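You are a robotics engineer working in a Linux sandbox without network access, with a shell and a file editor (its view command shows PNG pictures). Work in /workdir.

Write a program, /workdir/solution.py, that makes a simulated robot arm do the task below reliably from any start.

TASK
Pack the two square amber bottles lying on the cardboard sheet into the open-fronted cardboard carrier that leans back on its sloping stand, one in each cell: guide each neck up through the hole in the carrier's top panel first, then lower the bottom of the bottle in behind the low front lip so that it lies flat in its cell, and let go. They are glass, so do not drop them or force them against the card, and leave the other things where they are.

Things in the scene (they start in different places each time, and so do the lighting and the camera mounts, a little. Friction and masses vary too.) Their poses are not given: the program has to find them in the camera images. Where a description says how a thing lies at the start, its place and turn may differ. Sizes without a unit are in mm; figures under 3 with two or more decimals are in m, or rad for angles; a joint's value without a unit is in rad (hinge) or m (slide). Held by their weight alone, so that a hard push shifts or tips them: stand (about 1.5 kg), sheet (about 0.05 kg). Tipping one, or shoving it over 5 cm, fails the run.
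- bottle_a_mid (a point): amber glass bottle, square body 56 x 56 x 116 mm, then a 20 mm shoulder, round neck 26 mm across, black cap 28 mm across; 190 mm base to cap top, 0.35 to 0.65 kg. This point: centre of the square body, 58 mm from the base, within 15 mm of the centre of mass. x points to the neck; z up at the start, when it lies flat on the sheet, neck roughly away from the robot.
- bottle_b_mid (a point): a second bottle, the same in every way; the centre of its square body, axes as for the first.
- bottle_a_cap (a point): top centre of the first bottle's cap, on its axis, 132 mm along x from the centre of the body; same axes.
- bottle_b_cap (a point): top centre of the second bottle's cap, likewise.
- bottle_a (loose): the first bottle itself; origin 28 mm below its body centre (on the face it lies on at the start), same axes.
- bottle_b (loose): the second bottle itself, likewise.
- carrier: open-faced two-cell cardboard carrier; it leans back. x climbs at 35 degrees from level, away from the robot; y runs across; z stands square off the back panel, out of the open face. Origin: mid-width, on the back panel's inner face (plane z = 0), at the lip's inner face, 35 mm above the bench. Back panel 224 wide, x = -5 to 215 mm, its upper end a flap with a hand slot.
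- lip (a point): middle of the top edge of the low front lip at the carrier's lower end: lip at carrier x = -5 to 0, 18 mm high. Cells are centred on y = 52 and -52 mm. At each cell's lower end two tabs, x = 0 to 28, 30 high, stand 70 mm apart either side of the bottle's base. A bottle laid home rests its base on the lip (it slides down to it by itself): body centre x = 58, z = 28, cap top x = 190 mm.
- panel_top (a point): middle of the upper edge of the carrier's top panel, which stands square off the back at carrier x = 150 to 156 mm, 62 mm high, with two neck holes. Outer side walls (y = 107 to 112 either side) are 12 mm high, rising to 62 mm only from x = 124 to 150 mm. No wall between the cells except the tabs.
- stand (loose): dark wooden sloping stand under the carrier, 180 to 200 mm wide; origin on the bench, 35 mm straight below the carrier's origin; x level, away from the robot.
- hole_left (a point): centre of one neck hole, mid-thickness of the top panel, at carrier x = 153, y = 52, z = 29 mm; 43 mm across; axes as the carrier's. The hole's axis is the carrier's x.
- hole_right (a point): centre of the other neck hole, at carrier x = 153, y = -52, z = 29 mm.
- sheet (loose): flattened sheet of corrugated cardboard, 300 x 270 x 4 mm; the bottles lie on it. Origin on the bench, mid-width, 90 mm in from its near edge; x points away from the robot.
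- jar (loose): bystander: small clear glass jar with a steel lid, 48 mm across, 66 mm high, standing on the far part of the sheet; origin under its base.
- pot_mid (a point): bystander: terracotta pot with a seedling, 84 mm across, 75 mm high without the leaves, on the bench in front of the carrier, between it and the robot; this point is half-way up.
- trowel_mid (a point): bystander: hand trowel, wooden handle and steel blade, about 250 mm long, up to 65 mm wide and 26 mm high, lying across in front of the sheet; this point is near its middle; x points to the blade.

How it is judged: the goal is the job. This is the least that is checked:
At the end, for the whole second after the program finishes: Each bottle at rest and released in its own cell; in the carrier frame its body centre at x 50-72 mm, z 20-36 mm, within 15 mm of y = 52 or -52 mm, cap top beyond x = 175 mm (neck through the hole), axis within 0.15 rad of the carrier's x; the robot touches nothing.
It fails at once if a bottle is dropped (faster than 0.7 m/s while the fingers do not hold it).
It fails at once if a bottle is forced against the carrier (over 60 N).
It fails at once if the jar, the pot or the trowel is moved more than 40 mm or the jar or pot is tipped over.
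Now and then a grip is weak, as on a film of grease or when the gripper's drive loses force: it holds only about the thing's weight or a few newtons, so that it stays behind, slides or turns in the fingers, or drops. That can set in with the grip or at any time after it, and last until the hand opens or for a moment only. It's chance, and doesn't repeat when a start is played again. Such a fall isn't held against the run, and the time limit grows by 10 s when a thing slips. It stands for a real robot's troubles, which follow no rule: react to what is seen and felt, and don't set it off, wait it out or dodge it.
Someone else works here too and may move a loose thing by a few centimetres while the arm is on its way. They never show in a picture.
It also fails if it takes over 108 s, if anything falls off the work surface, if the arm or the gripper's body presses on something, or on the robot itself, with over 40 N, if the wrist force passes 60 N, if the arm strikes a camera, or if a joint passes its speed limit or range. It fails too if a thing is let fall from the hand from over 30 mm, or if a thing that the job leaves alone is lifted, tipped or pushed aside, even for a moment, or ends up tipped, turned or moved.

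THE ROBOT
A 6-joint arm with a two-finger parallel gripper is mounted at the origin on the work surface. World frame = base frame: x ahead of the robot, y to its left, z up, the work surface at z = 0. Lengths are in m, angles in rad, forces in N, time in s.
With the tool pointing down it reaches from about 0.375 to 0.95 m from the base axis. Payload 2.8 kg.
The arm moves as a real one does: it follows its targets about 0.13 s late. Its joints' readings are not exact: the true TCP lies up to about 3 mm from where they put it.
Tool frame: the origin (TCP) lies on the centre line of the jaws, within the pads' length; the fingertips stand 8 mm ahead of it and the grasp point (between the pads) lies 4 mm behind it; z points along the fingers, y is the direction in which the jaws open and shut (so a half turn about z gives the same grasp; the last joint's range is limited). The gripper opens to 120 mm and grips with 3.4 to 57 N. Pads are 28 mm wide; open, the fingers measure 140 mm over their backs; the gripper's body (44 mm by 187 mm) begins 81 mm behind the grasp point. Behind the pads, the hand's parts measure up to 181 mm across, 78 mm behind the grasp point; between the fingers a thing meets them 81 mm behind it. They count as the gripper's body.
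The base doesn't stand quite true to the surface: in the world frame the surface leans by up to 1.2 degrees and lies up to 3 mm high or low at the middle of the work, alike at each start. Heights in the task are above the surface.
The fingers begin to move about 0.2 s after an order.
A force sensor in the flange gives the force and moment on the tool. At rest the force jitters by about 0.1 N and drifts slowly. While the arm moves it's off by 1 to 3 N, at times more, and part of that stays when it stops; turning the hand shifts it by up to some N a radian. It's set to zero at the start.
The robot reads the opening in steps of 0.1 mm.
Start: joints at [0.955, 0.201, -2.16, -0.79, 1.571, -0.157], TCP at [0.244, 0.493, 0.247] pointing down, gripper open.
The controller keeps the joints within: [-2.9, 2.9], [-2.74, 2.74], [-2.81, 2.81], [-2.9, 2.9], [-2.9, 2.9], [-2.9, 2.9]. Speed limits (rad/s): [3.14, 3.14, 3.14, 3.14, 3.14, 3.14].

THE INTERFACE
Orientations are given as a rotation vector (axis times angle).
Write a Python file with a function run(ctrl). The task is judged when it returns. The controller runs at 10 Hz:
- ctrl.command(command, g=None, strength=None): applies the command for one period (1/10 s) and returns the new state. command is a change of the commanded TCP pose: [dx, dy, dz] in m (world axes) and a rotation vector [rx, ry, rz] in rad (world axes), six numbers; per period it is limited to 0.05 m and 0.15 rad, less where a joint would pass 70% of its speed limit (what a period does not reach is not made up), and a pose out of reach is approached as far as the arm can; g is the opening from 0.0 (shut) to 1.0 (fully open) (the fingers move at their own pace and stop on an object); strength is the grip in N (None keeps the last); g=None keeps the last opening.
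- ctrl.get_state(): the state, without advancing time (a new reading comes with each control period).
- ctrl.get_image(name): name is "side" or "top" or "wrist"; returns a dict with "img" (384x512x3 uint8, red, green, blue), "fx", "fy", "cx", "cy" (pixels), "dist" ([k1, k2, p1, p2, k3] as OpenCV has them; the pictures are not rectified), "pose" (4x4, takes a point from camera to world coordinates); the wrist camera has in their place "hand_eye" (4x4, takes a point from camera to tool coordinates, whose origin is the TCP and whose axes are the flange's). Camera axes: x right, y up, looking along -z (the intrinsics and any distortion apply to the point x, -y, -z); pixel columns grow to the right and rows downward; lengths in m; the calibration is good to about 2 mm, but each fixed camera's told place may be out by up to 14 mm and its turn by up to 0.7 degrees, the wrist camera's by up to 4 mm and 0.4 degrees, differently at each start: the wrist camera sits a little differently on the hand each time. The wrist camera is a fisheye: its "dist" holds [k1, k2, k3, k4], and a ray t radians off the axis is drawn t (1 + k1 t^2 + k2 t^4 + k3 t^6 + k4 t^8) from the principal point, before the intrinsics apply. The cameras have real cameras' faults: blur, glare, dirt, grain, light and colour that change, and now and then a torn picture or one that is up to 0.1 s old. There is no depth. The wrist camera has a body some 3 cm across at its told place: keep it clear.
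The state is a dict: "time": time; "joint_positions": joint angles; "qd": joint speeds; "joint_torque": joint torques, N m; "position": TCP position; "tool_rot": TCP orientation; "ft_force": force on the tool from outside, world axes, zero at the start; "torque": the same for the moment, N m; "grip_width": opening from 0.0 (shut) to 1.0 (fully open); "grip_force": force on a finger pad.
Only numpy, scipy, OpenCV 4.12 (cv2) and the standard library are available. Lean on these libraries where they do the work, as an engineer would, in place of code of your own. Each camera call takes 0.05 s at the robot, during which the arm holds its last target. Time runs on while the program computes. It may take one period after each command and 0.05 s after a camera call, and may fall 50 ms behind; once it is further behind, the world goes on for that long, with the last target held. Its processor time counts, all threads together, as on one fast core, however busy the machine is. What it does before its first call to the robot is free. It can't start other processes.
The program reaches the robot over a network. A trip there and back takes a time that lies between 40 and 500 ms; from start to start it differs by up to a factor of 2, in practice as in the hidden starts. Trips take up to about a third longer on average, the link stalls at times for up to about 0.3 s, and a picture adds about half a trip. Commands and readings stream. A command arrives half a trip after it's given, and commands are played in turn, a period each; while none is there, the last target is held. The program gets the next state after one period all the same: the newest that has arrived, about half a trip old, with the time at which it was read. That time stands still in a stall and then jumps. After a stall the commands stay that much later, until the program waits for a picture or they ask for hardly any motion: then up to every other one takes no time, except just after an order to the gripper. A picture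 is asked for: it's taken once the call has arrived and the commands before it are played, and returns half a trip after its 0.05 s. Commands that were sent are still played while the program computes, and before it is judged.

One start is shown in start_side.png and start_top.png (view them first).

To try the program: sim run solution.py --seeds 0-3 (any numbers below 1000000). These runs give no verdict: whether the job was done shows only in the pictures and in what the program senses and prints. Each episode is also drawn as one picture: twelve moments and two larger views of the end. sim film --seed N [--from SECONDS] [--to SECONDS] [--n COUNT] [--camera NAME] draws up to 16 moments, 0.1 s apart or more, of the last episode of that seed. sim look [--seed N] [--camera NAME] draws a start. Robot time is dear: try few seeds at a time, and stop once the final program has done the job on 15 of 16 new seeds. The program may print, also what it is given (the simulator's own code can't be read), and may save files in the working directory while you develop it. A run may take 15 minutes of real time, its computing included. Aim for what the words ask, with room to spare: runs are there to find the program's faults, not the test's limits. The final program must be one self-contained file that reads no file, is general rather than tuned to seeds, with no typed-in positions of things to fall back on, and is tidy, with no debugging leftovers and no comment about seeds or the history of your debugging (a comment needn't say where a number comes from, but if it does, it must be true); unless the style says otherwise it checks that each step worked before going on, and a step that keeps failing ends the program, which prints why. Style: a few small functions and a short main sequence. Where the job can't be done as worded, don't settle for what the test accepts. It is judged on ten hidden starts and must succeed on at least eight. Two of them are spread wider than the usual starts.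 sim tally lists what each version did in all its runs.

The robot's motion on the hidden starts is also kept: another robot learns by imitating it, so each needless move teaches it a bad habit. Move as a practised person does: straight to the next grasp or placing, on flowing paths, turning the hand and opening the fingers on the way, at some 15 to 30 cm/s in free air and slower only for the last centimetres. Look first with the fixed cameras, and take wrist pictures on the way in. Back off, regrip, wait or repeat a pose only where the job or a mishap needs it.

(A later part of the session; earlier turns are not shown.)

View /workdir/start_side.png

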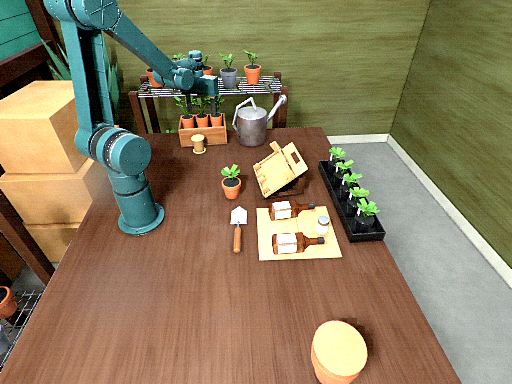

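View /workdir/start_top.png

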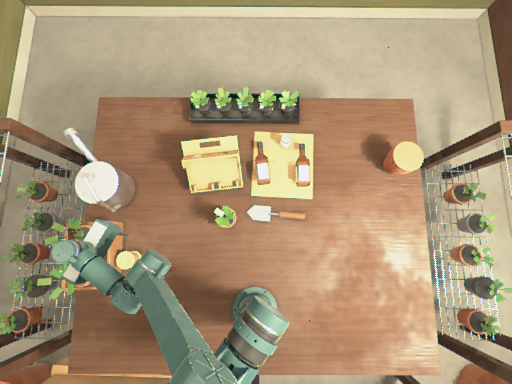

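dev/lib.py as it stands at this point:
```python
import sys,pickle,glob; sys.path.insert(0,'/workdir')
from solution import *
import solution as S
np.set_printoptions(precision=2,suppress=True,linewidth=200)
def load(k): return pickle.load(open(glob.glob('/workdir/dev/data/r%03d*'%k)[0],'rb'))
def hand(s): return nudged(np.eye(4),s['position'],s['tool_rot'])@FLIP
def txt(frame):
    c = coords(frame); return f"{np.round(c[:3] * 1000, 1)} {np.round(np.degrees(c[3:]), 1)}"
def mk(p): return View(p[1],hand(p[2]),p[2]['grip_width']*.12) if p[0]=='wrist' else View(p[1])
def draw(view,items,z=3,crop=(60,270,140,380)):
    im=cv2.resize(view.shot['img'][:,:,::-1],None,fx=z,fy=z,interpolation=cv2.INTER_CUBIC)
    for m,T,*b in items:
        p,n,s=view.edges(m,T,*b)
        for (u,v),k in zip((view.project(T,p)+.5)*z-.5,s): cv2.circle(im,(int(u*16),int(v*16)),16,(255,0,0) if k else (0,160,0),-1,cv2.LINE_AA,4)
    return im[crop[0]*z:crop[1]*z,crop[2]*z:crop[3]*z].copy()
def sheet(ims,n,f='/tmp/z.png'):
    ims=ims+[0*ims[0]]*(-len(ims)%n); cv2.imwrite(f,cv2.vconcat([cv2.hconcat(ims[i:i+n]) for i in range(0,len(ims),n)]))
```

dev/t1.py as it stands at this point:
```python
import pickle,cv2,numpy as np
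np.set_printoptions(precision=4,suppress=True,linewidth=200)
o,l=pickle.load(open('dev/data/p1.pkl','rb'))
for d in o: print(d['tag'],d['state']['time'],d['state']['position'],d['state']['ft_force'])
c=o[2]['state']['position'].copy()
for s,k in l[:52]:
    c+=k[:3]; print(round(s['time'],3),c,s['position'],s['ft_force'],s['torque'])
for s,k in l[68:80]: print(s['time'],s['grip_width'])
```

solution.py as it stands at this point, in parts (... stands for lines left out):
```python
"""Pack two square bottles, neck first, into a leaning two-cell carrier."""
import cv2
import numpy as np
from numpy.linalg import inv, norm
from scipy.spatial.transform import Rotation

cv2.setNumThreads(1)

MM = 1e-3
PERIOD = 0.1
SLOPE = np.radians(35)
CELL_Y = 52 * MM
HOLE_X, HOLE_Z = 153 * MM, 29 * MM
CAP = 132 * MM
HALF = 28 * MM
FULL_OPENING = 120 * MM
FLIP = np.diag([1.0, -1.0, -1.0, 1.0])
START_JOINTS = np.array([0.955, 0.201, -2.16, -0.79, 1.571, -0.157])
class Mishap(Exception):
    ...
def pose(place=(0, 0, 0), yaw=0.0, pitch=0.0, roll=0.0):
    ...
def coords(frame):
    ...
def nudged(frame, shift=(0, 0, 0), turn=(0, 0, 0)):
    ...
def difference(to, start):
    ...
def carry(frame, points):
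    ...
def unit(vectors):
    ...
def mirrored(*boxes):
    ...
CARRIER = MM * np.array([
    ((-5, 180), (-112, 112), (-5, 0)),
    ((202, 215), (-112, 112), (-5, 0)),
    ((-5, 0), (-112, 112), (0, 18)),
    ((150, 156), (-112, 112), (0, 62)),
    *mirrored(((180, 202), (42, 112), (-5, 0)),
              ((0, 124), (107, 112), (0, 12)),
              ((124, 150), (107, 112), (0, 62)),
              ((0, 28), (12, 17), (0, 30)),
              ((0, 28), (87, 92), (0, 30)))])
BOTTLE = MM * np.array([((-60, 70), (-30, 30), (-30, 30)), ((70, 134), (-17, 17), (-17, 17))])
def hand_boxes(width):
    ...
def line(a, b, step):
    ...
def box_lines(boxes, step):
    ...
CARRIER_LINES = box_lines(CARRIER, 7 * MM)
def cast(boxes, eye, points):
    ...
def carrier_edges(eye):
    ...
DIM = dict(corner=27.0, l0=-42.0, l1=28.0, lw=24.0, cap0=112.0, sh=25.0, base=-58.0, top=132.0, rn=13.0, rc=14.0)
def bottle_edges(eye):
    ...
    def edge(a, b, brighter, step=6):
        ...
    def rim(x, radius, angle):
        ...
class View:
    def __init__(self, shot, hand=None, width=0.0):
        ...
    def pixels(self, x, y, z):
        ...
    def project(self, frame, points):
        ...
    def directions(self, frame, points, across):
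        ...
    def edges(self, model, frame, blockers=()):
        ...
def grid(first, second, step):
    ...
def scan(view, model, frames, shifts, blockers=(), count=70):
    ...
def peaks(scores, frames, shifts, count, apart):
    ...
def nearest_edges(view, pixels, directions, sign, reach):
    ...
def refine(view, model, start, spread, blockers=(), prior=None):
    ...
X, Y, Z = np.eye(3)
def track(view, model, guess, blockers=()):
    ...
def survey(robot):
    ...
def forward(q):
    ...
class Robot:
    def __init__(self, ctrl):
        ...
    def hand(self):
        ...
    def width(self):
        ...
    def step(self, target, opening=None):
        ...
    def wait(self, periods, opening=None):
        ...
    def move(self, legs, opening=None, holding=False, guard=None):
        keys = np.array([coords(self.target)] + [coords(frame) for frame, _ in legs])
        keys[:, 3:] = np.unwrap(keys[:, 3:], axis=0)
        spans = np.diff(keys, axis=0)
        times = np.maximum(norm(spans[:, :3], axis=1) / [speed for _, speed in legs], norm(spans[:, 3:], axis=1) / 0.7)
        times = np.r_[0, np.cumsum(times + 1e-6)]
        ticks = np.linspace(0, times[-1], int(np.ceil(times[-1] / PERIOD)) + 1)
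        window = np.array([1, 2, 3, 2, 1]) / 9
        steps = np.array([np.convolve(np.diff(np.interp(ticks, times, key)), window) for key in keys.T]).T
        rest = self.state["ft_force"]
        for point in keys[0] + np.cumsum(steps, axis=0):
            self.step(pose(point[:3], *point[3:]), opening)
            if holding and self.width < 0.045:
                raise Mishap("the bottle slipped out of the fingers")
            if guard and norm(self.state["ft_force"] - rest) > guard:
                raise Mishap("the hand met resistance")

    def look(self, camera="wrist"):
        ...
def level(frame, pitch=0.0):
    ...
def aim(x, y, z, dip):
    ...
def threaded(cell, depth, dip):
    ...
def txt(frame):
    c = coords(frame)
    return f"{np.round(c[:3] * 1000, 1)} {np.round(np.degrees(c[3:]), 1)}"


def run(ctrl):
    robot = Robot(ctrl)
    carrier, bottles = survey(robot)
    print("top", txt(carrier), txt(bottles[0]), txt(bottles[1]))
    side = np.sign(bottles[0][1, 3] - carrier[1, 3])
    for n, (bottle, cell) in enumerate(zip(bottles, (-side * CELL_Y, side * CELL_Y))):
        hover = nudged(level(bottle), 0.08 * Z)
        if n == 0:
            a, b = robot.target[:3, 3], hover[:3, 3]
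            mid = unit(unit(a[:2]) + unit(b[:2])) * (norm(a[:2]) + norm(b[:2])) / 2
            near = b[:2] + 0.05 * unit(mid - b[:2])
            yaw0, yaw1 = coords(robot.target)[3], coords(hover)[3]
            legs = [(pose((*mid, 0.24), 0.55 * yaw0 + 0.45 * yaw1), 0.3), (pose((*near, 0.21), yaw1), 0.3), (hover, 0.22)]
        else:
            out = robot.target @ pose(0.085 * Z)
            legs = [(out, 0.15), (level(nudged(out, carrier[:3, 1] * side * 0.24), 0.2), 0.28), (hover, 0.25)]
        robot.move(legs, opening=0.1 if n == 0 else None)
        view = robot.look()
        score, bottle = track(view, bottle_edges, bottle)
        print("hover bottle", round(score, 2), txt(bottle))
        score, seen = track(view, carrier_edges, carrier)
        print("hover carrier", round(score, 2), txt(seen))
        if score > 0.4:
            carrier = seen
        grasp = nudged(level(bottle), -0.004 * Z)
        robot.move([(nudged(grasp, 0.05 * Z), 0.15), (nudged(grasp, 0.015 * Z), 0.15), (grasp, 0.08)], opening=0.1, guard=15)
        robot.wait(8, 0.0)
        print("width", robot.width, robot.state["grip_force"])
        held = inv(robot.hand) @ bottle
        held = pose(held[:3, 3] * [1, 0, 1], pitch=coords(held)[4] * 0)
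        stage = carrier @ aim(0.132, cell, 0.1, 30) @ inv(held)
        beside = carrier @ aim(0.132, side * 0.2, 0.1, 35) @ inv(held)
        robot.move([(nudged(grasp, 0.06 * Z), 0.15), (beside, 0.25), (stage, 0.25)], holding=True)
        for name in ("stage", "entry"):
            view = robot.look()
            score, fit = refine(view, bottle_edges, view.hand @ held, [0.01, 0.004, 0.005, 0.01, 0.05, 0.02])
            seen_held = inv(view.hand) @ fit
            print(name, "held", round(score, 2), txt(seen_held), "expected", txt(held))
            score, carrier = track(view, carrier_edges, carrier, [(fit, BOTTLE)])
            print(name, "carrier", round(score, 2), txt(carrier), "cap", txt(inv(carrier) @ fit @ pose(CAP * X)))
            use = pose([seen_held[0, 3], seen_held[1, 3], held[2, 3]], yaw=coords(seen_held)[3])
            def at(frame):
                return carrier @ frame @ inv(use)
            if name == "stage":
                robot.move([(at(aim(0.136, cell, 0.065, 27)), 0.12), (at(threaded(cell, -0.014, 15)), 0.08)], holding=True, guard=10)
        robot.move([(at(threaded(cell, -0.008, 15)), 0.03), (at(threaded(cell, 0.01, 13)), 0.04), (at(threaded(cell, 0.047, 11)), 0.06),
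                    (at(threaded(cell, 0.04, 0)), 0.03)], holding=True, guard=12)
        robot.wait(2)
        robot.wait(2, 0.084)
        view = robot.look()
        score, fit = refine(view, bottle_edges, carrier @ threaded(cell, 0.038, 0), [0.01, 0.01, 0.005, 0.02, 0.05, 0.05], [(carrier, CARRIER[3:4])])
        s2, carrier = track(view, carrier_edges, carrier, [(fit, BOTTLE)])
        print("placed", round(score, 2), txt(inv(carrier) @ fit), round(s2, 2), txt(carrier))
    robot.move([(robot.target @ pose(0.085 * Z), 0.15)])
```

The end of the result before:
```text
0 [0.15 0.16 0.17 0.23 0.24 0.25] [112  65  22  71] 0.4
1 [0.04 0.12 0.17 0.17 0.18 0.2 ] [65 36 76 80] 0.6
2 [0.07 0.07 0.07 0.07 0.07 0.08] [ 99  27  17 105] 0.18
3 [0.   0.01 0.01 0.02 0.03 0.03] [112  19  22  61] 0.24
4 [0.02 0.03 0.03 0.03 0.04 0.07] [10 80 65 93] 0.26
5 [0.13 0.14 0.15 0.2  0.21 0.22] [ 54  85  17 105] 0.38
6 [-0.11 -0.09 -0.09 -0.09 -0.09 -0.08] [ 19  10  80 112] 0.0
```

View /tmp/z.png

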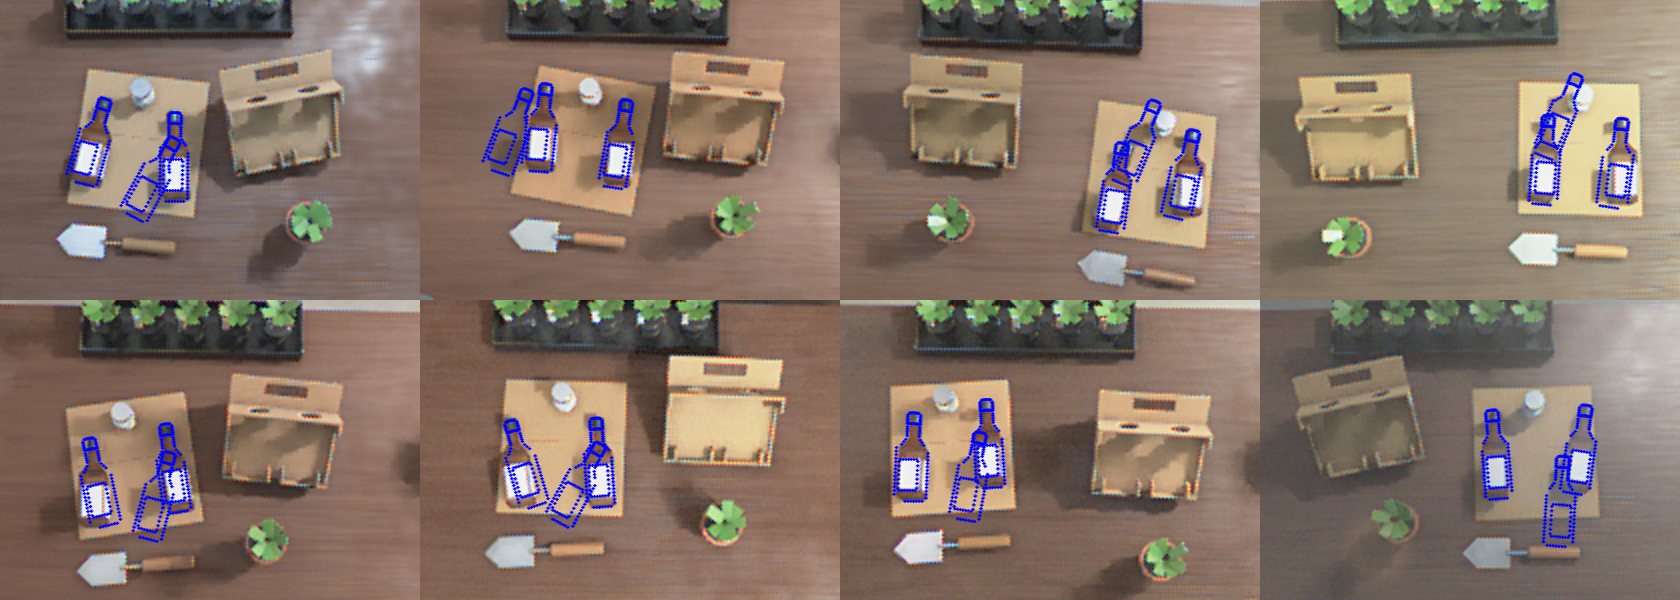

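```bash
cd /workdir; cp solution.py dev/v1.py; cat > solution.py <<'E'
"""Pack two square bottles, neck first, into a leaning two-cell carrier.

Things are found by fitting edge models to the pictures: roughly with a fixed camera, exactly
with the wrist camera. The held bottle and the carrier are measured in one and the same wrist
picture, so the errors of the camera's mount and of the arm cancel at the hole.

A frame is a 4x4 matrix. The hand frame is the tool frame turned over: x towards the wrist
camera (and the bottle's neck), z up the fingers. A bottle's frame is at its body's centre.
"""
from types import SimpleNamespace

import cv2
import numpy as np
from numpy.linalg import inv, norm
from scipy.spatial.transform import Rotation

cv2.setNumThreads(1)

MM = 1e-3
X, Y, Z = np.eye(3)
FLIP = np.diag([1.0, -1.0, -1.0, 1.0])

PERIOD = 0.1
START_PLACE, START_YAW = (0.244, 0.493, 0.247), 1.112   # the robot's own start pose
FULL_OPENING, PICK_OPENING, RELEASE_OPENING = 120 * MM, 108 * MM, 82 * MM
FIRM_GRIP, SOFT_GRIP = 45.0, 10.0
TURN_SPEED = 0.7

SLOPE, CARRIER_HEIGHT = np.radians(35), 35 * MM
CELL_Y, HOLE_X, HOLE_Z = 52 * MM, 153 * MM, 29 * MM
BODY_WIDTH, CAP_REACH, LYING_HEIGHT = 56 * MM, 132 * MM, 32 * MM
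GRASP_DEPTH = 4 * MM    # puts the middle of the pads on the bottle's axis

# The way in: (how far the cap's top is past the hole's centre, degrees by which the neck dips
# against the back panel, speed). The bottle starts nearly level to keep its base above the pot,
# and dips until its base is past the lip.
ENTRY = (-22 * MM, 27, 0.09)
WAY_IN = [(-8 * MM, 22, 0.025), (6 * MM, 17, 0.03), (46 * MM, 11, 0.055), (39.5 * MM, 0, 0.025)]

SURE, PLAUSIBLE = 0.6, 0.33    # shares of a model's outline found in a picture
TRIES = 4


class Mishap(Exception):
    """A step did not work."""


class Blocked(Mishap):
    """A move met resistance and was taken back."""


# ---------------------------------------------------------------- frames

def pose(place=(0, 0, 0), yaw=0.0, pitch=0.0, roll=0.0):
    """A frame; positive pitch raises its x axis."""
    frame = np.eye(4)
    frame[:3, :3] = Rotation.from_euler("ZYX", [yaw, -pitch, roll]).as_matrix()
    frame[:3, 3] = place
    return frame


def coords(frame):
    """x, y, z, yaw, pitch, roll."""
    return np.r_[frame[:3, 3], Rotation.from_matrix(frame[:3, :3]).as_euler("ZYX") * [1, -1, 1]]


def nudged(frame, shift=(0, 0, 0), turn=(0, 0, 0)):
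    """The frame shifted, and turned about its own origin, along world axes."""
    out = frame.copy()
    out[:3, :3] = cv2.Rodrigues(np.asarray(turn, float))[0] @ frame[:3, :3]
    out[:3, 3] += shift
    return out


def difference(to, start):
    return np.r_[to[:3, 3] - start[:3, 3], Rotation.from_matrix(to[:3, :3] @ start[:3, :3].T).as_rotvec()]


def transform(frame, points):
    return points @ frame[:3, :3].T + frame[:3, 3]


def unit(vectors):
    return vectors / norm(vectors, axis=-1, keepdims=True)


# ---------------------------------------------------------------- shapes

def mirrored(*boxes):
    return [box for x, y, z in boxes for box in ((x, y, z), (x, (-y[1], -y[0]), z))]


PANEL = MM * np.array([((150, 156), (-112, 112), (0, 62))])
CARRIER = np.r_[PANEL, MM * np.array([
    ((-5, 180), (-112, 112), (-5, 0)),              # back panel, below the hand slot
    ((202, 215), (-112, 112), (-5, 0)),             # and above it
    ((-5, 0), (-112, 112), (0, 18)),                # lip
    *mirrored(((180, 202), (42, 112), (-5, 0)),     # beside the slot
              ((0, 124), (107, 112), (0, 12)),      # side walls
              ((124, 150), (107, 112), (0, 62)),
              ((0, 28), (12, 17), (0, 30)),         # tabs
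              ((0, 28), (87, 92), (0, 30)))])]
BOTTLE = MM * np.array([((-60, 70), (-30, 30), (-30, 30)), ((70, 134), (-17, 17), (-17, 17))])


def hand_boxes(width):
    finger = ((-0.015, 0.015), (width / 2, width / 2 + 0.012), (-0.008, 0.082))
    return np.array([((-0.023, 0.023), (-0.094, 0.094), (0.082, 0.14)), *mirrored(finger)])


def line(a, b, step):
    """Evenly spaced rows (point, direction) from a to b."""
    count = max(1, round(norm(b - a) / step))
    share = (np.arange(count)[:, None] + 0.5) / count
    return np.hstack([a + share * (b - a), np.tile(unit(b - a), (count, 1))])


def box_lines(boxes, step):
    return np.vstack([line(*(np.roll([end, u, v], axis) for end in box[axis]), step)
                      for box in boxes for axis in np.flatnonzero(box[:, 1] - box[:, 0] > 10 * MM)
                      for u in box[axis - 2] for v in box[axis - 1]])


CARRIER_LINES = box_lines(CARRIER, 7 * MM)


def cast(boxes, eye, points):
    """Where the rays to the points first hit a box (1 = at the point), and the hit face's axis."""
    cuts = (boxes - eye[:, None]) / ((points - eye)[:, None, :, None] + 1e-12)
    near = np.minimum(cuts[..., 0], cuts[..., 1])
    enter, leave = near.max(2), np.maximum(cuts[..., 0], cuts[..., 1]).min(2)
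    enter = np.where((enter < leave) & (enter > 0), enter, np.inf)
    first = np.arange(len(points)), enter.argmin(1)
    return enter[first], near[first].argmax(1)


# An edge model gives, for an eye in the thing's frame: points on its visible edges, a direction
# across the edge at each, and whether the picture brightens (1), darkens (-1) or may do either (0).

def carrier_edges(eye):
    points, along = CARRIER_LINES[:, :3], CARRIER_LINES[:, 3:]
    across = unit(np.cross(along, points - eye))
    depth_a, face_a = cast(CARRIER, eye, points + 0.2 * MM * across)
    depth_b, face_b = cast(CARRIER, eye, points - 0.2 * MM * across)
    visible = np.minimum(depth_a, depth_b) > 0.99
    keep = visible & ((face_a != face_b) | (np.maximum(depth_a, depth_b) > 1.03))
    return points[keep], across[keep], (1.0 * np.isfinite(depth_a) - np.isfinite(depth_b))[keep]


def bottle_edges(eye):
    """Outline, cap and labels (on all four faces) in mm, as they show in pictures."""
    eye = eye / MM
    bearing, distance = np.arctan2(eye[2], eye[1]), np.hypot(eye[1], eye[2])

    def rim(x, radius, angle):
        return np.array([x, radius * np.cos(bearing + angle), radius * np.sin(bearing + angle)])

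    edges = []      # from, to, the brighter side, spacing
    corners = 27.3 * np.array([Y + Z, Y - Z, Z - Y, -Y - Z])
    cap_end = np.pi * (eye[0] > 131)
    for side in (1, -1):
        graze = side * np.arccos(min(1, 14 / distance))
        out = rim(0, 1, graze)
        corner = corners[np.argmax(unit(corners - eye * [0, 1, 1]) @ rim(0, side, np.pi / 2))]
        edges += [(corner - 54 * X, corner + 54 * X, out, 8),
                  (rim(60, 25.2, graze), rim(77, 13.6, graze), out, 6),
                  (rim(80, 13, graze), rim(105, 13, graze), out, 5),
                  (rim(108, 13.5, graze), rim(130, 13.5, graze), out, 4)]
        for a, b in side * np.array([(0, 0.45), (0.45, 0.9)]):
            edges += [(rim(131, 14, cap_end + a), rim(131, 14, cap_end + b), X, 3),
                      (rim(107, 14, a), rim(107, 14, b), -X, 3)]
    for face, wide in ((Z, Y), (-Z, Y), (Y, Z), (-Y, Z)):
        if unit(eye - 28 * face) @ face > 0.4:
            low, high, half = 28 * face - 42 * X, 28 * face + 24.5 * X, 20 * wide
            base = 27 * face * np.sign(eye[0] + 58) - 57 * X
            edges += [(low - half, high - half, wide, 9), (low + half, high + half, -wide, 9),
                      (low - half, low + half, X, 6), (high - half, high + half, -X, 6),
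                      (base - half, base + half, -X, 6)]
    lines = [line(a, b, spacing) for a, b, _, spacing in edges]
    brighter = np.repeat([edge[2] for edge in edges], [len(rows) for rows in lines], axis=0)
    points, along = np.hsplit(np.vstack(lines), 2)
    across = unit(np.cross(along, points - eye))
    return points * MM, across, np.sign((across * brighter).sum(1))


# ---------------------------------------------------------------- seeing

class View:
    """One picture with its camera model. Blockers are (frame, boxes) that hide what is behind."""

    def __init__(self, shot, hand=None, width=0.0):
        self.shot, self.hand = shot, hand
        camera = shot["pose"] if hand is None else hand @ FLIP @ shot["hand_eye"]
        self.eye, self.to_camera = camera[:3, 3], FLIP @ inv(camera)
        self.blockers = [] if hand is None else [(hand, hand_boxes(width))]
        self.image = cv2.GaussianBlur(shot["img"].astype(np.float32), (0, 0), 0.7)
        green = cv2.GaussianBlur(self.image[..., 1], (0, 0), 0.7 if hand is None else 1.2)
        du, dv = cv2.Sobel(green, -1, 1, 0, scale=1 / 8), cv2.Sobel(green, -1, 0, 1, scale=1 / 8)
        slope = cv2.magnitude(du, dv)
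        self.noise = max(float(np.median(slope[60:260, 130:380])), 0.3)
        scale = np.hypot(slope, 3 * self.noise)
        self.gradient = cv2.merge([du / scale, dv / scale])

    def pixels(self, x, y, z):
        """Camera coordinates to pixels; plain numpy, since a scan projects millions of points."""
        k = [float(term) for term in self.shot["dist"]]
        if self.hand is None:
            q = (x * x + y * y) / (z * z)
            scale = (1 + q * (k[0] + q * (k[1] + q * k[4]))) / z
        else:
            radius = np.sqrt(x * x + y * y) + 1e-9
            angle = np.arctan2(radius, z)
            q = angle * angle
            scale = angle * (1 + q * (k[0] + q * (k[1] + q * (k[2] + q * k[3])))) / radius
        fx, fy, cx, cy = (float(self.shot[key]) for key in ("fx", "fy", "cx", "cy"))
        return x * scale * fx + cx, y * scale * fy + cy

    def project(self, frame, points):
        return np.stack(self.pixels(*transform(self.to_camera @ frame, points).T), -1)

    def directions(self, frame, points, across):
        return unit(self.project(frame, points + 0.1 * MM * across) - self.project(frame, points))

    def edges(self, model, frame, blockers=()):
        points, across, sign = model(transform(inv(frame), self.eye))
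        seen = np.ones(len(points), bool)
        for place, boxes in [*self.blockers, *blockers]:
            local = inv(place)
            seen &= cast(boxes, transform(local, self.eye), transform(local @ frame, points))[0] > 1
        return points[seen], across[seen], sign[seen]


def grid(first, second, step):
    """Shifts that cover plus and minus the two given vectors."""
    a, b = (np.linspace(-1, 1, 2 * round(norm(half) / step) + 1)[:, None] * half for half in (first, second))
    return (a[:, None] + b).reshape(-1, 3)


def turned(frame, reach, step, axis=Z):
    return [nudged(frame, turn=axis * angle) for angle in np.linspace(-reach, reach, 2 * round(reach / step) + 1)]


def scan(view, model, frame, shifts, blockers, count=70):
    """How well the picture's gradients agree with the model's outline at each shift."""
    points, across, sign = view.edges(model, frame, blockers)
    use = np.flatnonzero(sign)
    if len(use) < 30:
        return np.zeros(len(shifts))
    use = use[np.linspace(0, len(use) - 1, count).astype(int)]
    wanted = view.directions(frame, points[use], across[use]) * sign[use, None]
    local = transform(view.to_camera @ frame, points[use]).astype(np.float32)
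    offsets = (shifts @ view.to_camera[:3, :3].T).astype(np.float32)
    u, v = view.pixels(*(offsets[:, i, None] + local[:, i] for i in range(3)))
    found = cv2.remap(view.gradient, u, v, cv2.INTER_LINEAR).reshape(len(shifts), -1)
    return found @ wanted.ravel().astype(np.float32) / count


def nearest_edges(view, pixels, directions, sign, reach):
    """Offset, polarity and clarity of the picture's edge about `reach` pixels from each point."""
    steps = np.arange(-6, 6.1, 0.5)
    u, v = ((pixels[:, i, None] + directions[:, i, None] * steps).astype(np.float32) for i in (0, 1))
    profile = cv2.remap(view.image, u, v, cv2.INTER_LINEAR, borderMode=cv2.BORDER_REPLICATE)
    change = profile[:, 2:] - profile[:, :-2]
    rising = np.sign(change.sum(2))
    strength = norm(change, axis=2) / (np.sqrt(3) * view.noise) * (rising * sign[:, None] >= 0)
    before, middle, after = strength[:, :-2], strength[:, 1:-1], strength[:, 2:]
    crest = (middle >= before) & (middle > after)
    merit = crest * middle / (middle + 6) * np.exp(-0.3 * (steps[2:-2] / reach) ** 2)
    at = np.arange(len(pixels)), merit.argmax(1)
    bend = np.minimum(before[at] - 2 * middle[at] + after[at], -1e-6)
    offset = steps[2:-2][at[1]] + crest[at] * 0.25 * (before[at] - after[at]) / bend
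    return offset, rising[:, 1:-1][at], crest[at] * middle[at] ** 2 / (middle[at] ** 2 + 16)


def refine(view, model, start, spread, blockers=()):
    """Pull the model onto the picture's edges; returns (share of the outline found, frame).

    `spread` is how far the start may be off (shift and turn, world axes). A seventh unknown
    takes up bloom, which moves every edge towards its dark side.
    """
    stiffness = np.diag(1 / np.r_[spread, 0.5] ** 2)
    frame, bloom = start, 0.0
    for index, reach in enumerate((3, 2.5, 2, 1.5, 1.2, 1, 1)):
        if index % 3 == 0:
            points, across, sign = view.edges(model, frame, blockers)
            if np.count_nonzero(sign) < 30:
                return 0.0, start
        pixels, directions = view.project(frame, points), view.directions(frame, points, across)
        offset, rising, clarity = nearest_edges(view, pixels, directions, sign, reach)
        offset += bloom * rising
        weight = clarity / (1 + (offset / (0.6 * reach)) ** 2) * np.where(sign, 1, 0.5)
        moved = [view.project(nudged(frame, tiny[:3], tiny[3:]), points) for tiny in 1e-5 * np.eye(6)]
        jacobian = np.c_[((moved - pixels) * directions).sum(2).T / 1e-5, -rising]
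        pull = jacobian.T @ (weight * offset) - stiffness @ np.r_[difference(frame, start), bloom]
        step = np.linalg.solve(jacobian.T @ (jacobian * weight[:, None]) + stiffness, pull)
        frame, bloom = nudged(frame, step[:3], step[3:6]), bloom + step[6]
    return np.mean((clarity * np.exp(-0.5 * offset ** 2))[sign != 0]), frame


def search(view, model, frames, shifts, spread, count=2, apart=8 * MM, blockers=()):
    """Scan the frames over the shifts and refine the `count` best places."""
    scores = np.array([scan(view, model, frame, shifts, blockers) for frame in frames])
    heights, fits = scores.max(0), []
    for _ in range(count):
        peak = heights.argmax()
        start = nudged(frames[scores[:, peak].argmax()], shifts[peak])
        fits.append(refine(view, model, start, spread, blockers))
        heights[norm(shifts - shifts[peak], axis=1) < apart] = -1
    return fits


def best(fits, away_from=None):
    """The best fit, leaving out those that are really the bottle `away_from`."""
    if away_from is not None:
        fits = [fit for fit in fits if norm(difference(fit[1], away_from)[:3]) > 0.055]
    return max(fits, key=lambda fit: fit[0], default=(0.0, None))


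def track(view, model, guess, tilt=0.02, blockers=()):
    """Find a thing that may have been moved a few centimetres from where it was last seen."""
    spread = [0.01, 0.01, 0.008, tilt, tilt, 0.1]
    return best(search(view, model, turned(guess, 0.3, 0.06), grid(0.068 * X, 0.068 * Y, 4 * MM), spread,
                       blockers=blockers))


def survey(robot):
    """Find the carrier and both bottles, the one nearer to it first, with a fixed camera."""
    area, flat = grid(0.18 * X, 0.24 * Y, 6 * MM), [0.01, 0.01, 0.001, 0.001, 0.001, 0.1]
    for camera in ("top", "top", "side"):
        view = robot.look(camera)
        score, carrier = best(
            fit for y in (-0.23, 0.23) for fit in
            search(view, carrier_edges, turned(pose((0.56, y, CARRIER_HEIGHT), pitch=SLOPE), 0.42, 0.07),
                   area, flat, 1))
        other_half = pose((0.56, -0.23 * np.sign(carrier[1, 3]), LYING_HEIGHT))
        fits = search(view, bottle_edges, turned(other_half, 0.6, 0.1), area, flat, 5, 0.06)
        first = best(fits)
        second = best(fits, away_from=first[1])
        if min(score, second[0]) > PLAUSIBLE:
            bottles = sorted((first[1], second[1]), key=lambda frame: abs(frame[1, 3] - carrier[1, 3]))
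            side = np.sign(other_half[1, 3])
            return SimpleNamespace(carrier=carrier, bottles=bottles, spots=list(bottles), side=side, held=None)
    raise Mishap("the carrier and both bottles were not found in the fixed cameras' pictures")


def measure_hold(view, scene):
    """Update where the bottle sits in the hand; returns how far its cap is from where it was."""
    hand, before = view.hand, scene.held
    kept = refine(view, bottle_edges, hand @ before, [0.004, 0.003, 0.0015, 0.012, 0.012, 0.015])
    frames = turned(hand @ pose(before[:3, 3] * Y - 0.008 * Z), 1.2, 0.12, hand[:3, 1])
    shifts = grid(0.036 * hand[:3, 0], 0.02 * hand[:3, 2], 4 * MM)
    slipped = best(search(view, bottle_edges, frames, shifts, [0.01, 0.005, 0.01, 0.03, 0.15, 0.03]))
    score, bottle = slipped if slipped[0] > kept[0] + 0.08 else kept
    if score < PLAUSIBLE:
        raise Mishap("the bottle is not seen in the hand")
    scene.held = inv(hand) @ bottle
    return norm(transform(scene.held, CAP_REACH * X) - transform(before, CAP_REACH * X))


def find_fallen(view, scene, index):
    """Look for a bottle all round on the bench, leaning on the lip, or lying in the carrier."""
    spread, fits = [0.015, 0.015, 0.02, 0.2, 0.2, 0.15], []
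    below = pose((*view.hand[:2, 3], LYING_HEIGHT))
    tile = grid(0.075 * X, 0.075 * Y, 6 * MM)
    for middle in grid(0.15 * X, 0.15 * Y, 0.15):
        fits += search(view, bottle_edges, turned(nudged(below, middle), np.pi, 0.11), tile, spread, 2, 0.02)
    shifts = grid(0.05 * scene.carrier[:3, 0], 0.07 * scene.carrier[:3, 1], 5 * MM)
    for x, z, dip in ((0.05, 0.028, 0), (0.02, 0.045, 10), (-0.03, 0.05, 22)):
        for y in (-0.07, 0.07):
            frame = scene.carrier @ pose((x, y, z), pitch=-np.radians(dip))
            fits += search(view, bottle_edges, turned(frame, 0.8, 0.08, frame[:3, 2]), shifts, spread, 2, 0.02)
    fits = [refine(view, bottle_edges, frame, spread) for score, frame in fits if score > 0.2]
    return best(fits, away_from=scene.bottles[1 - index])


# ---------------------------------------------------------------- moving

class Robot:
    def __init__(self, ctrl):
        self.ctrl, self.state = ctrl, ctrl.get_state()
        self.target = pose(START_PLACE, START_YAW)
        self.opening, self.strength = FULL_OPENING, FIRM_GRIP

    @property
    def hand(self):
        return nudged(np.eye(4), self.state["position"], self.state["tool_rot"]) @ FLIP

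    @property
    def width(self):
        return self.state["grip_width"] * FULL_OPENING

    @property
    def holding(self):
        return self.opening == 0 and self.width > BODY_WIDTH - 0.008

    def step(self, target):
        change = difference(target, self.target)
        self.state = self.ctrl.command(change, g=self.opening / FULL_OPENING, strength=self.strength)
        self.target = target

    def wait(self, periods):
        for _ in range(periods):
            self.step(self.target)

    def path(self, legs):
        """One target per period through the (frame, speed) legs, corners and ends rounded off."""
        keys = np.array([coords(self.target)] + [coords(frame) for frame, _ in legs])
        keys[:, 3:] = np.unwrap(keys[:, 3:], axis=0)
        spans = np.diff(keys, axis=0)
        travel = norm(spans[:, :3], axis=1) / [speed for _, speed in legs]
        times = np.r_[0, np.cumsum(np.maximum(travel, norm(spans[:, 3:], axis=1) / TURN_SPEED) + 1e-6)]
        ticks = np.linspace(0, times[-1], int(np.ceil(times[-1] / PERIOD)) + 1)
        window = np.array([1, 2, 3, 2, 1]) / 9
        steps = [np.convolve(np.diff(np.interp(ticks, times, key)), window) for key in keys.T]
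        return [pose(point[:3], *point[3:]) for point in keys[0] + np.cumsum(steps, axis=1).T]

    def move(self, legs, limit=20.0, thrust=np.inf):
        """Follow the legs, minding the grip. The move is taken back if the force jumps by
        `limit`, or by `thrust` against the bottle's cap."""
        trail, forces, holding = [self.target], [self.state["ft_force"]], self.holding
        for target in self.path(legs):
            self.step(target)
            if holding and not self.holding:
                raise Mishap("the bottle slipped out of the fingers")
            jump = self.state["ft_force"] - np.median(forces[-8:], axis=0)
            if norm(jump) > limit or -jump @ target[:3, 0] > thrust:
                for earlier in reversed(trail):
                    self.step(earlier)
                raise Blocked("the hand met resistance")
            trail.append(target)
            forces.append(self.state["ft_force"])

    def look(self, camera="wrist", settle=1):
        if camera != "wrist":
            return View(self.ctrl.get_image(camera))
        self.wait(settle)
        shot = self.ctrl.get_image(camera)
        self.state = self.ctrl.get_state()
        return View(shot, self.hand, self.width)


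def cap_at(x, y, z, dip):
    """A bottle's frame in the carrier's, from its cap's top and the dip of its neck in degrees."""
    return pose((x, y, z), pitch=-np.radians(dip)) @ pose(-CAP_REACH * X)


def hand_for(scene, bottle_in_carrier):
    return scene.carrier @ bottle_in_carrier @ inv(scene.held)


def threading(scene, cell, stops):
    """Legs that keep the bottle's axis through the centre of the cell's hole."""
    return [(hand_for(scene, cap_at(HOLE_X, cell, HOLE_Z, dip) @ pose(depth * X)), speed)
            for depth, dip, speed in stops]


def over_cell(scene, y):
    """Where the held bottle clears the whole carrier, even if that has been moved a little."""
    return hand_for(scene, cap_at(0.130, y, 0.102, 32))


def grasp_frame(bottle):
    """The hand around the bottle's body, within the range of the last joint."""
    x, y, z, yaw, pitch, roll = coords(bottle)
    radial = np.arctan2(y, x)
    yaw = radial + np.clip((yaw - radial + np.pi) % (2 * np.pi) - np.pi, -2.6, 2.6)
    roll = (roll + np.pi / 4) % (np.pi / 2) - np.pi / 4
    return pose((x, y, z), yaw, np.clip(pitch, -0.7, 0.7), np.clip(roll, -0.4, 0.4)) @ pose(-GRASP_DEPTH * Z)


def way_to(robot, scene, goal):
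    """Legs for the empty hand: sideways out of the carrier, or in an arc above everything."""
    here, there = coords(robot.target), coords(goal)
    if norm(transform(inv(scene.carrier), here[:3]) - [0.06, 0, 0.03]) < 0.08:
        out = robot.target @ pose(0.08 * Z)
        aside = out[:3, 3] + scene.side * 0.24 * scene.carrier[:3, 1]
        return [(out, 0.16), (pose(aside, here[3], 0.2), 0.28), (goal, 0.25)]
    middle = unit(unit(here[:2]) + unit(there[:2])) * (norm(here[:2]) + norm(there[:2])) / 2
    near = 0.25 * middle + 0.75 * there[:2]
    return [(pose((*middle, here[2]), (here[3] + there[3]) / 2), 0.3),
            (pose((*near, min(here[2], 0.21)), there[3]), 0.3), (goal, 0.22)]


# ---------------------------------------------------------------- the job

def approach(robot, scene, index):
    """Bring the open hand above the bottle and measure it from there."""
    guess = scene.bottles[index]
    legs = way_to(robot, scene, grasp_frame(guess) @ pose(0.09 * Z))
    robot.move(legs)
    robot.opening = PICK_OPENING
    view = robot.look()
    lying = guess[2, 2] > 0.995
    score, bottle = track(view, bottle_edges, guess, tilt=0.01 if lying else 0.08)
    print("hover", round(score, 2), txt(bottle), "from", txt(guess))
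    if score < PLAUSIBLE:
        raise Mishap("the bottle is not where it was seen")
    scene.bottles[index] = bottle
    return view


def grasp(robot, scene, index, view):
    """Go down around the bottle and close; the carrier is sought in `view` while the fingers move."""
    bottle = scene.bottles[index]
    hand = grasp_frame(bottle)
    robot.move([(hand @ pose(0.055 * Z), 0.15), (hand @ pose(0.015 * Z), 0.15), (hand, 0.08)], limit=12)
    robot.opening = 0
    robot.wait(1)
    score, carrier = track(view, carrier_edges, scene.carrier)
    print("hover carrier", round(score, 2), txt(carrier))
    if score > SURE:
        scene.carrier = carrier
    for _ in range(12):
        if robot.state["grip_force"] > 0.6 * FIRM_GRIP:
            break
        robot.wait(1)
    else:
        raise Mishap("the grip is weak")
    if abs(robot.width - BODY_WIDTH) > 0.004:
        raise Mishap("the fingers did not close on the bottle's body")
    x, _, z, _, pitch, _ = coords(inv(robot.hand) @ bottle)
    scene.held = pose((x, 0, z), pitch=pitch)


def carry(robot, scene, cell):
    """Take the bottle from where it lies to above its cell."""
    hand, goal = robot.target, over_cell(scene, cell)
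    x, y, z = transform(inv(scene.carrier) @ hand @ scene.held, CAP_REACH * X)
    if abs(y - cell) < 0.025 and x > 0.145 and z < 0.05:    # it fell with its neck in the hole
        stops = [stop for stop in WAY_IN[-2::-1] if stop[0] < x - HOLE_X + 0.012]
        legs = threading(scene, cell, [(x - HOLE_X, 13, 0.04), *stops, ENTRY])
    elif abs(y) > 0.17 and hand[:3, 0] @ goal[:3, 0] > 0.7:
        legs = [(nudged(hand, 0.06 * Z), 0.16), (over_cell(scene, np.sign(y) * 0.2), 0.26)]
    else:                                                   # it fell near the carrier, or askew
        lifted = hand @ pose((-0.012, 0, 0.07))
        legs = [(lifted, 0.1), (nudged(lifted, (goal[2, 3] + 0.02 - lifted[2, 3]) * Z), 0.2)]
    robot.move([*legs, (goal, 0.26)])


def measure(robot, scene, index, settle):
    """Measure the held bottle and the carrier in one picture; returns how far the bottle slipped."""
    view = robot.look(settle=settle)
    if not robot.holding:
        raise Mishap("the bottle slipped out of the fingers")
    slip = measure_hold(view, scene)
    x, _, z, _, pitch, _ = coords(scene.held)
    print("held", txt(scene.held), "slip", round(slip * 1000, 1))
    if not (-0.03 < x < 0.013 and z > -0.012 and -0.15 < pitch < 0.3):
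        raise Mishap("the bottle has shifted too far in the fingers")
    blockers = [(view.hand @ scene.held, BOTTLE), (scene.bottles[1 - index], BOTTLE)]
    score, carrier = track(view, carrier_edges, scene.carrier, blockers=blockers)
    print("carrier", round(score, 2), txt(carrier), "cap", txt(inv(carrier) @ view.hand @ scene.held @ pose(CAP_REACH * X)))
    if score < PLAUSIBLE:
        raise Mishap("the carrier is not seen")
    scene.carrier = carrier
    return slip


def insert(robot, scene, index, cell):
    """Bring the cap before the hole, check the aim, pass the neck through and lower the base."""
    measure(robot, scene, index, settle=1)
    legs = [(hand_for(scene, cap_at(0.130, cell, 0.088, 31)), 0.12)]
    for _ in range(TRIES):
        if legs:
            robot.move(legs + threading(scene, cell, [ENTRY]), limit=12)
        if measure(robot, scene, index, settle=3) > 0.006:
            print("the bottle slipped in the fingers; aiming again")
            legs = threading(scene, cell, [ENTRY])
            continue
        try:
            robot.move(threading(scene, cell, WAY_IN), thrust=6)
            return
        except Blocked:
            print("the bottle met the card; aiming again")
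            legs = []
    raise Mishap("the neck does not go through the hole")


def is_home(scene, index, cell):
    x, y, z, yaw, pitch, _ = coords(inv(scene.carrier) @ scene.bottles[index])
    return 0.05 < x < 0.07 and abs(y - cell) < 0.012 and abs(z - 0.028) < 0.008 and max(abs(yaw), abs(pitch)) < 0.09


def release(robot, scene, index, cell):
    """Let go, and check that the bottle lies in its cell."""
    robot.wait(1)
    robot.opening = RELEASE_OPENING
    view = robot.look(settle=4)
    home = scene.carrier @ pose((0.059, cell, 0.028))
    score, scene.bottles[index] = refine(view, bottle_edges, home, [0.008, 0.006, 0.004, 0.03, 0.04, 0.04],
                                         [(scene.carrier, PANEL)])
    print("placed", round(score, 2), txt(inv(scene.carrier) @ scene.bottles[index]))
    if score < PLAUSIBLE or not is_home(scene, index, cell):
        raise Mishap("the bottle does not lie in its cell")


def put_back(robot, scene, index):
    """Lay a badly held bottle where it first lay. A soft grip lets it turn flat as it lands."""
    spot = scene.spots[index]
    x, _, z, _, pitch, _ = coords(scene.held)
    down = spot @ pose(pitch=np.clip(-pitch, -0.6, 0.6)) @ pose((-x, 0, -z))
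    up = robot.target @ pose((-0.01, 0, 0))
    up[2, 3] = 0.21
    above = nudged(down, (0.2 - down[2, 3]) * Z)
    robot.move([(up, 0.15), (above, 0.25), (nudged(down, (0.012 + 0.13 * max(0, abs(pitch) - 0.6)) * Z), 0.2)])
    robot.strength = SOFT_GRIP if abs(pitch) > 0.6 else FIRM_GRIP
    robot.move([(down, 0.04)], limit=25)
    robot.wait(2)
    scene.bottles[index] = spot


def recover(robot, scene, index):
    """Free the hand and find the bottle again. Returns the view if it was seen from close by."""
    if robot.holding and scene.held is not None:
        put_back(robot, scene, index)
    robot.opening, robot.strength, scene.held = PICK_OPENING, FIRM_GRIP, None
    view = robot.look(settle=5)
    score, bottle = track(view, bottle_edges, scene.spots[index], tilt=0.01)
    print("quick", round(score, 2), txt(bottle))
    if score > 0.5 and norm(difference(bottle, view.hand)[:2]) < 0.1:
        scene.bottles[index] = bottle
        return view
    out = robot.target @ pose(0.07 * Z) if robot.target[2, 3] < 0.15 else robot.target
    robot.move([(out, 0.15), (pose((*out[:2, 3], 0.22), coords(scene.carrier)[3]), 0.2)])
    view = robot.look(settle=2)
    score, carrier = track(view, carrier_edges, scene.carrier, blockers=[(scene.bottles[1 - index], BOTTLE)])
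    print("lookout carrier", round(score, 2), txt(carrier))
    if score > 0.5:
        scene.carrier = carrier
    score, bottle = find_fallen(view, scene, index)
    if score < PLAUSIBLE:
        raise Mishap("the bottle cannot be found")
    print("fallen", round(score, 2), txt(bottle), txt(inv(scene.carrier) @ bottle))
    scene.bottles[index] = bottle
    return None


def pack(robot, scene, index, cell):
    for attempt in range(TRIES):
        try:
            view = recover(robot, scene, index) if attempt else None
            if is_home(scene, index, cell):
                return
            grasp(robot, scene, index, view or approach(robot, scene, index))
            carry(robot, scene, cell)
            insert(robot, scene, index, cell)
            release(robot, scene, index, cell)
            return
        except Mishap as trouble:
            print(f"bottle {index + 1}, try {attempt + 1}: {trouble}", robot.state["time"])
    raise Mishap(f"bottle {index + 1} could not be packed in {TRIES} tries")


def txt(frame):
    c = coords(frame)
    return f"{np.round(c[:3] * 1000, 1)} {np.round(np.degrees(c[3:]), 1)}"


def run(ctrl):
    robot = Robot(ctrl)
    try:
        scene = survey(robot)
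        print("top", txt(scene.carrier))
        pack(robot, scene, 0, -scene.side * CELL_Y)     # the far cell first: no bottle passes over another
        pack(robot, scene, 1, scene.side * CELL_Y)
        robot.move([(robot.target @ pose(0.08 * Z), 0.16)])
        print("both bottles are packed")
    except Mishap as trouble:
        print(f"giving up: {trouble}")
E
cd dev; cat > t13.py <<'E'
from lib import *
import time
from multiprocessing import Pool
o,l=pickle.load(open('data/p1.pkl','rb'))
# reach of the base under the pot's rim height
C=pose((0,0,.035),0,SLOPE); sc=SimpleNamespace(carrier=C,held=pose(.004*Z))
r=Robot.__new__(Robot); r.target=over_cell(sc,0); P=r.path([(hand_for(sc,cap_at(.13,0,.088,31)),.12)]+threading(sc,0,[ENTRY])); r.target=P[-1]; P+=r.path(threading(sc,0,WAY_IN))
for h in P:
    B=h@sc.held; w=transform(B,np.array([-.058,0,-.028])); c=transform(inv(C)@B,np.array([[-.058,0,-.028],[.058,0,-.028],[.132,0,.014],[.132,0,-.014]]))
    L=inv(C)@B; a=L[:3,0]; zs=[L[2,3]+(x-L[0,3])*a[2]/a[0] for x in (.15,.156)]
    print((w[[0,2]]*1000).round(0),(c[:,[0,2]]*1000).round(0).tolist(),np.round([50.5-zs[0]*1000-14/a[0],zs[1]*1000-14/a[0]-7.5],1))
class R:
    def __init__(s,k): s.k=k; s.n=[]
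    def look(s,n):
        s.n.append(n); sh=dict(o[n=='side']); sh['img']=cv2.imread(f'looks/{n}_{s.k}.png')[:,:,::-1].copy(); s.v=View(sh); return s.v
def job(k):
    r=R(k); t=time.process_time(); sc=survey(r); t=time.process_time()-t; f=[.01,.01,.001,.001,.001,.1]
    return [len(r.n),t,refine(r.v,carrier_edges,sc.carrier,f)[0],min(refine(r.v,bottle_edges,b,f)[0] for b in sc.bottles),norm(difference(*sc.bottles)[:2])],draw(r.v,[(carrier_edges,sc.carrier)]+[(bottle_edges,b) for b in sc.bottles],2,(100,230,150,360))
Rr=Pool(4).map(job,range(120)); a=np.array([x[0] for x in Rr]); print(np.sort(a,0)[[0,1,2,3,60,-2,-1]])
sheet([Rr[i][1] for i in list(np.argsort(a[:,2])[:4])+list(np.argsort(a[:,3])[:8])],4)
E
OMP_NUM_THREADS=1 python3 t13.py
```

View /tmp/z.png

```text
[-140.  154.] [[-46.0, 178.0], [52.0, 116.0], [137.0, 113.0], [123.0, 89.0]] [-54.4  60.7]
[-138.  151.] [[-46.0, 174.0], [52.0, 113.0], [137.0, 110.0], [123.0, 86.0]] [-51.3  57.7]
[-134.  144.] [[-47.0, 166.0], [52.0, 106.0], [137.0, 104.0], [123.0, 80.0]] [-45.5  52.1]
[-129.  136.] [[-47.0, 157.0], [53.0, 98.0], [138.0, 96.0], [123.0, 72.0]] [-38.3  45.2]
[-123.  128.] [[-48.0, 147.0], [53.0, 89.0], [138.0, 88.0], [124.0, 64.0]] [-30.8  38. ]
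[-118.  120.] [[-48.0, 138.0], [53.0, 81.0], [138.0, 81.0], [125.0, 56.0]] [-23.7  31.2]
[-113.  112.] [[-48.0, 128.0], [54.0, 72.0], [139.0, 73.0], [125.0, 49.0]] [-16.7  24.5]
[-108.  105.] [[-48.0, 119.0], [54.0, 64.0], [139.0, 66.0], [126.0, 41.0]] [-9.7 17.8]
[-103.   98.] [[-48.0, 111.0], [54.0, 57.0], [139.0, 60.0], [126.0, 35.0]] [-3.5 11.8]
[-100.   93.] [[-49.0, 104.0], [55.0, 51.0], [140.0, 55.0], [127.0, 30.0]] [1.1 7.3]
[-98.  90.] [[-49.0, 101.0], [55.0, 49.0], [140.0, 52.0], [127.0, 27.0]] [3.5 5. ]
[-97.  89.] [[-49.0, 100.0], [55.0, 48.0], [140.0, 51.0], [127.0, 27.0]] [4.3 4.3]
[-97.  89.] [[-49.0, 100.0], [55.0, 47.0], [140.0, 51.0], [127.0, 26.0]] [4.3 4.3]
[-96.  88.] [[-48.0, 99.0], [55.0, 47.0], [140.0, 51.0], [128.0, 26.0]] [4.2 4.4]
[-95.  87.] [[-48.0, 97.0], [56.0, 46.0], [141.0, 51.0], [129.0, 25.0]] [4.2 4.6]
[-92.  86.] [[-47.0, 94.0], [58.0, 44.0], [143.0, 50.0], [131.0, 25.0]] [4.3 4.8]
[-90.  84.] [[-46.0, 91.0], [59.0, 42.0], [144.0, 49.0], [132.0, 24.0]] [4.3 5. ]
[-87.  82.] [[-45.0, 88.0], [61.0, 40.0], [146.0, 48.0], [134.0, 23.0]] [4.4 5.1]
[-85.  80.] [[-44.0, 85.0], [62.0, 39.0], [147.0, 47.0], [136.0, 22.0]] [4.6 5.2]
[-82.  78.] [[-43.0, 82.0], [64.0, 37.0], [148.0, 46.0], [137.0, 21.0]] [4.7 5.2]
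[-80.  76.] [[-42.0, 79.0], [65.0, 35.0], [150.0, 46.0], [139.0, 20.0]] [4.9 5.3]
[-77.  74.] [[-41.0, 76.0], [67.0, 33.0], [152.0, 45.0], [141.0, 19.0]] [5.  5.4]
[-74.  72.] [[-39.0, 73.0], [69.0, 31.0], [153.0, 44.0], [143.0, 18.0]] [5.1 5.6]
[-71.  70.] [[-38.0, 70.0], [71.0, 30.0], [155.0, 43.0], [146.0, 17.0]] [5.2 5.8]
[-67.  69.] [[-36.0, 66.0], [73.0, 28.0], [157.0, 43.0], [148.0, 16.0]] [5.3 5.9]
[-64.  67.] [[-34.0, 63.0], [76.0, 26.0], [159.0, 42.0], [150.0, 15.0]] [5.4 6. ]
[-61.  65.] [[-32.0, 59.0], [78.0, 24.0], [161.0, 41.0], [153.0, 15.0]] [5.6 6.1]
[-56.  64.] [[-30.0, 56.0], [81.0, 22.0], [164.0, 41.0], [156.0, 14.0]] [5.6 6.3]
[-51.  63.] [[-26.0, 53.0], [85.0, 20.0], [168.0, 40.0], [160.0, 13.0]] [5.5 6.6]
[-46.  63.] [[-21.0, 49.0], [90.0, 18.0], [173.0, 39.0], [165.0, 12.0]] [5.3 7. ]
[-40.  63.] [[-17.0, 45.0], [96.0, 16.0], [178.0, 38.0], [171.0, 11.0]] [5.2 7.3]
[-34.  63.] [[-12.0, 42.0], [101.0, 14.0], [183.0, 37.0], [176.0, 10.0]] [5.3 7.4]
[-28.  63.] [[-7.0, 38.0], [106.0, 12.0], [188.0, 36.0], [181.0, 9.0]] [5.4 7.4]
[-22.  62.] [[-2.0, 35.0], [111.0, 10.0], [192.0, 35.0], [186.0, 8.0]] [5.8 7.3]
[-17.  62.] [[2.0, 31.0], [115.0, 8.0], [196.0, 35.0], [191.0, 8.0]] [6.2 7.1]
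[-12.  60.] [[4.0, 28.0], [118.0, 7.0], [199.0, 35.0], [194.0, 8.0]] [6.6 6.8]
[-10.  57.] [[5.0, 24.0], [120.0, 6.0], [199.0, 36.0], [195.0, 8.0]] [7.  6.7]
[-8. 54.] [[5.0, 20.0], [120.0, 5.0], [199.0, 37.0], [195.0, 9.0]] [7.2 6.7]
[-6. 51.] [[4.0, 16.0], [120.0, 4.0], [198.0, 38.0], [195.0, 10.0]] [7.4 6.8]
[-4. 47.] [[4.0, 12.0], [119.0, 3.0], [197.0, 39.0], [194.0, 11.0]] [7.5 6.9]
[-2. 44.] [[3.0, 9.0], [119.0, 3.0], [195.0, 41.0], [194.0, 13.0]] [7.6 7.1]
[-1. 41.] [[3.0, 5.0], [119.0, 2.0], [194.0, 42.0], [193.0, 14.0]] [7.6 7.2]
[ 1. 39.] [[3.0, 3.0], [119.0, 1.0], [193.0, 42.0], [193.0, 14.0]] [7.5 7.4]
[ 1. 38.] [[3.0, 1.0], [119.0, 1.0], [193.0, 43.0], [193.0, 15.0]] [7.5 7.5]
[ 1. 37.] [[3.0, 1.0], [118.0, 1.0], [192.0, 43.0], [192.0, 15.0]] [7.5 7.5]
[[1.   0.36 0.58 0.45 0.16]
 [1.   0.37 0.59 0.53 0.16]
 [1.   0.37 0.68 0.53 0.16]
 [1.   0.37 0.68 0.55 0.16]
 [1.   0.44 0.86 0.73 0.17]
 [1.   0.48 0.94 0.82 0.19]
 [1.   0.51 0.95 0.84 0.19]]
```

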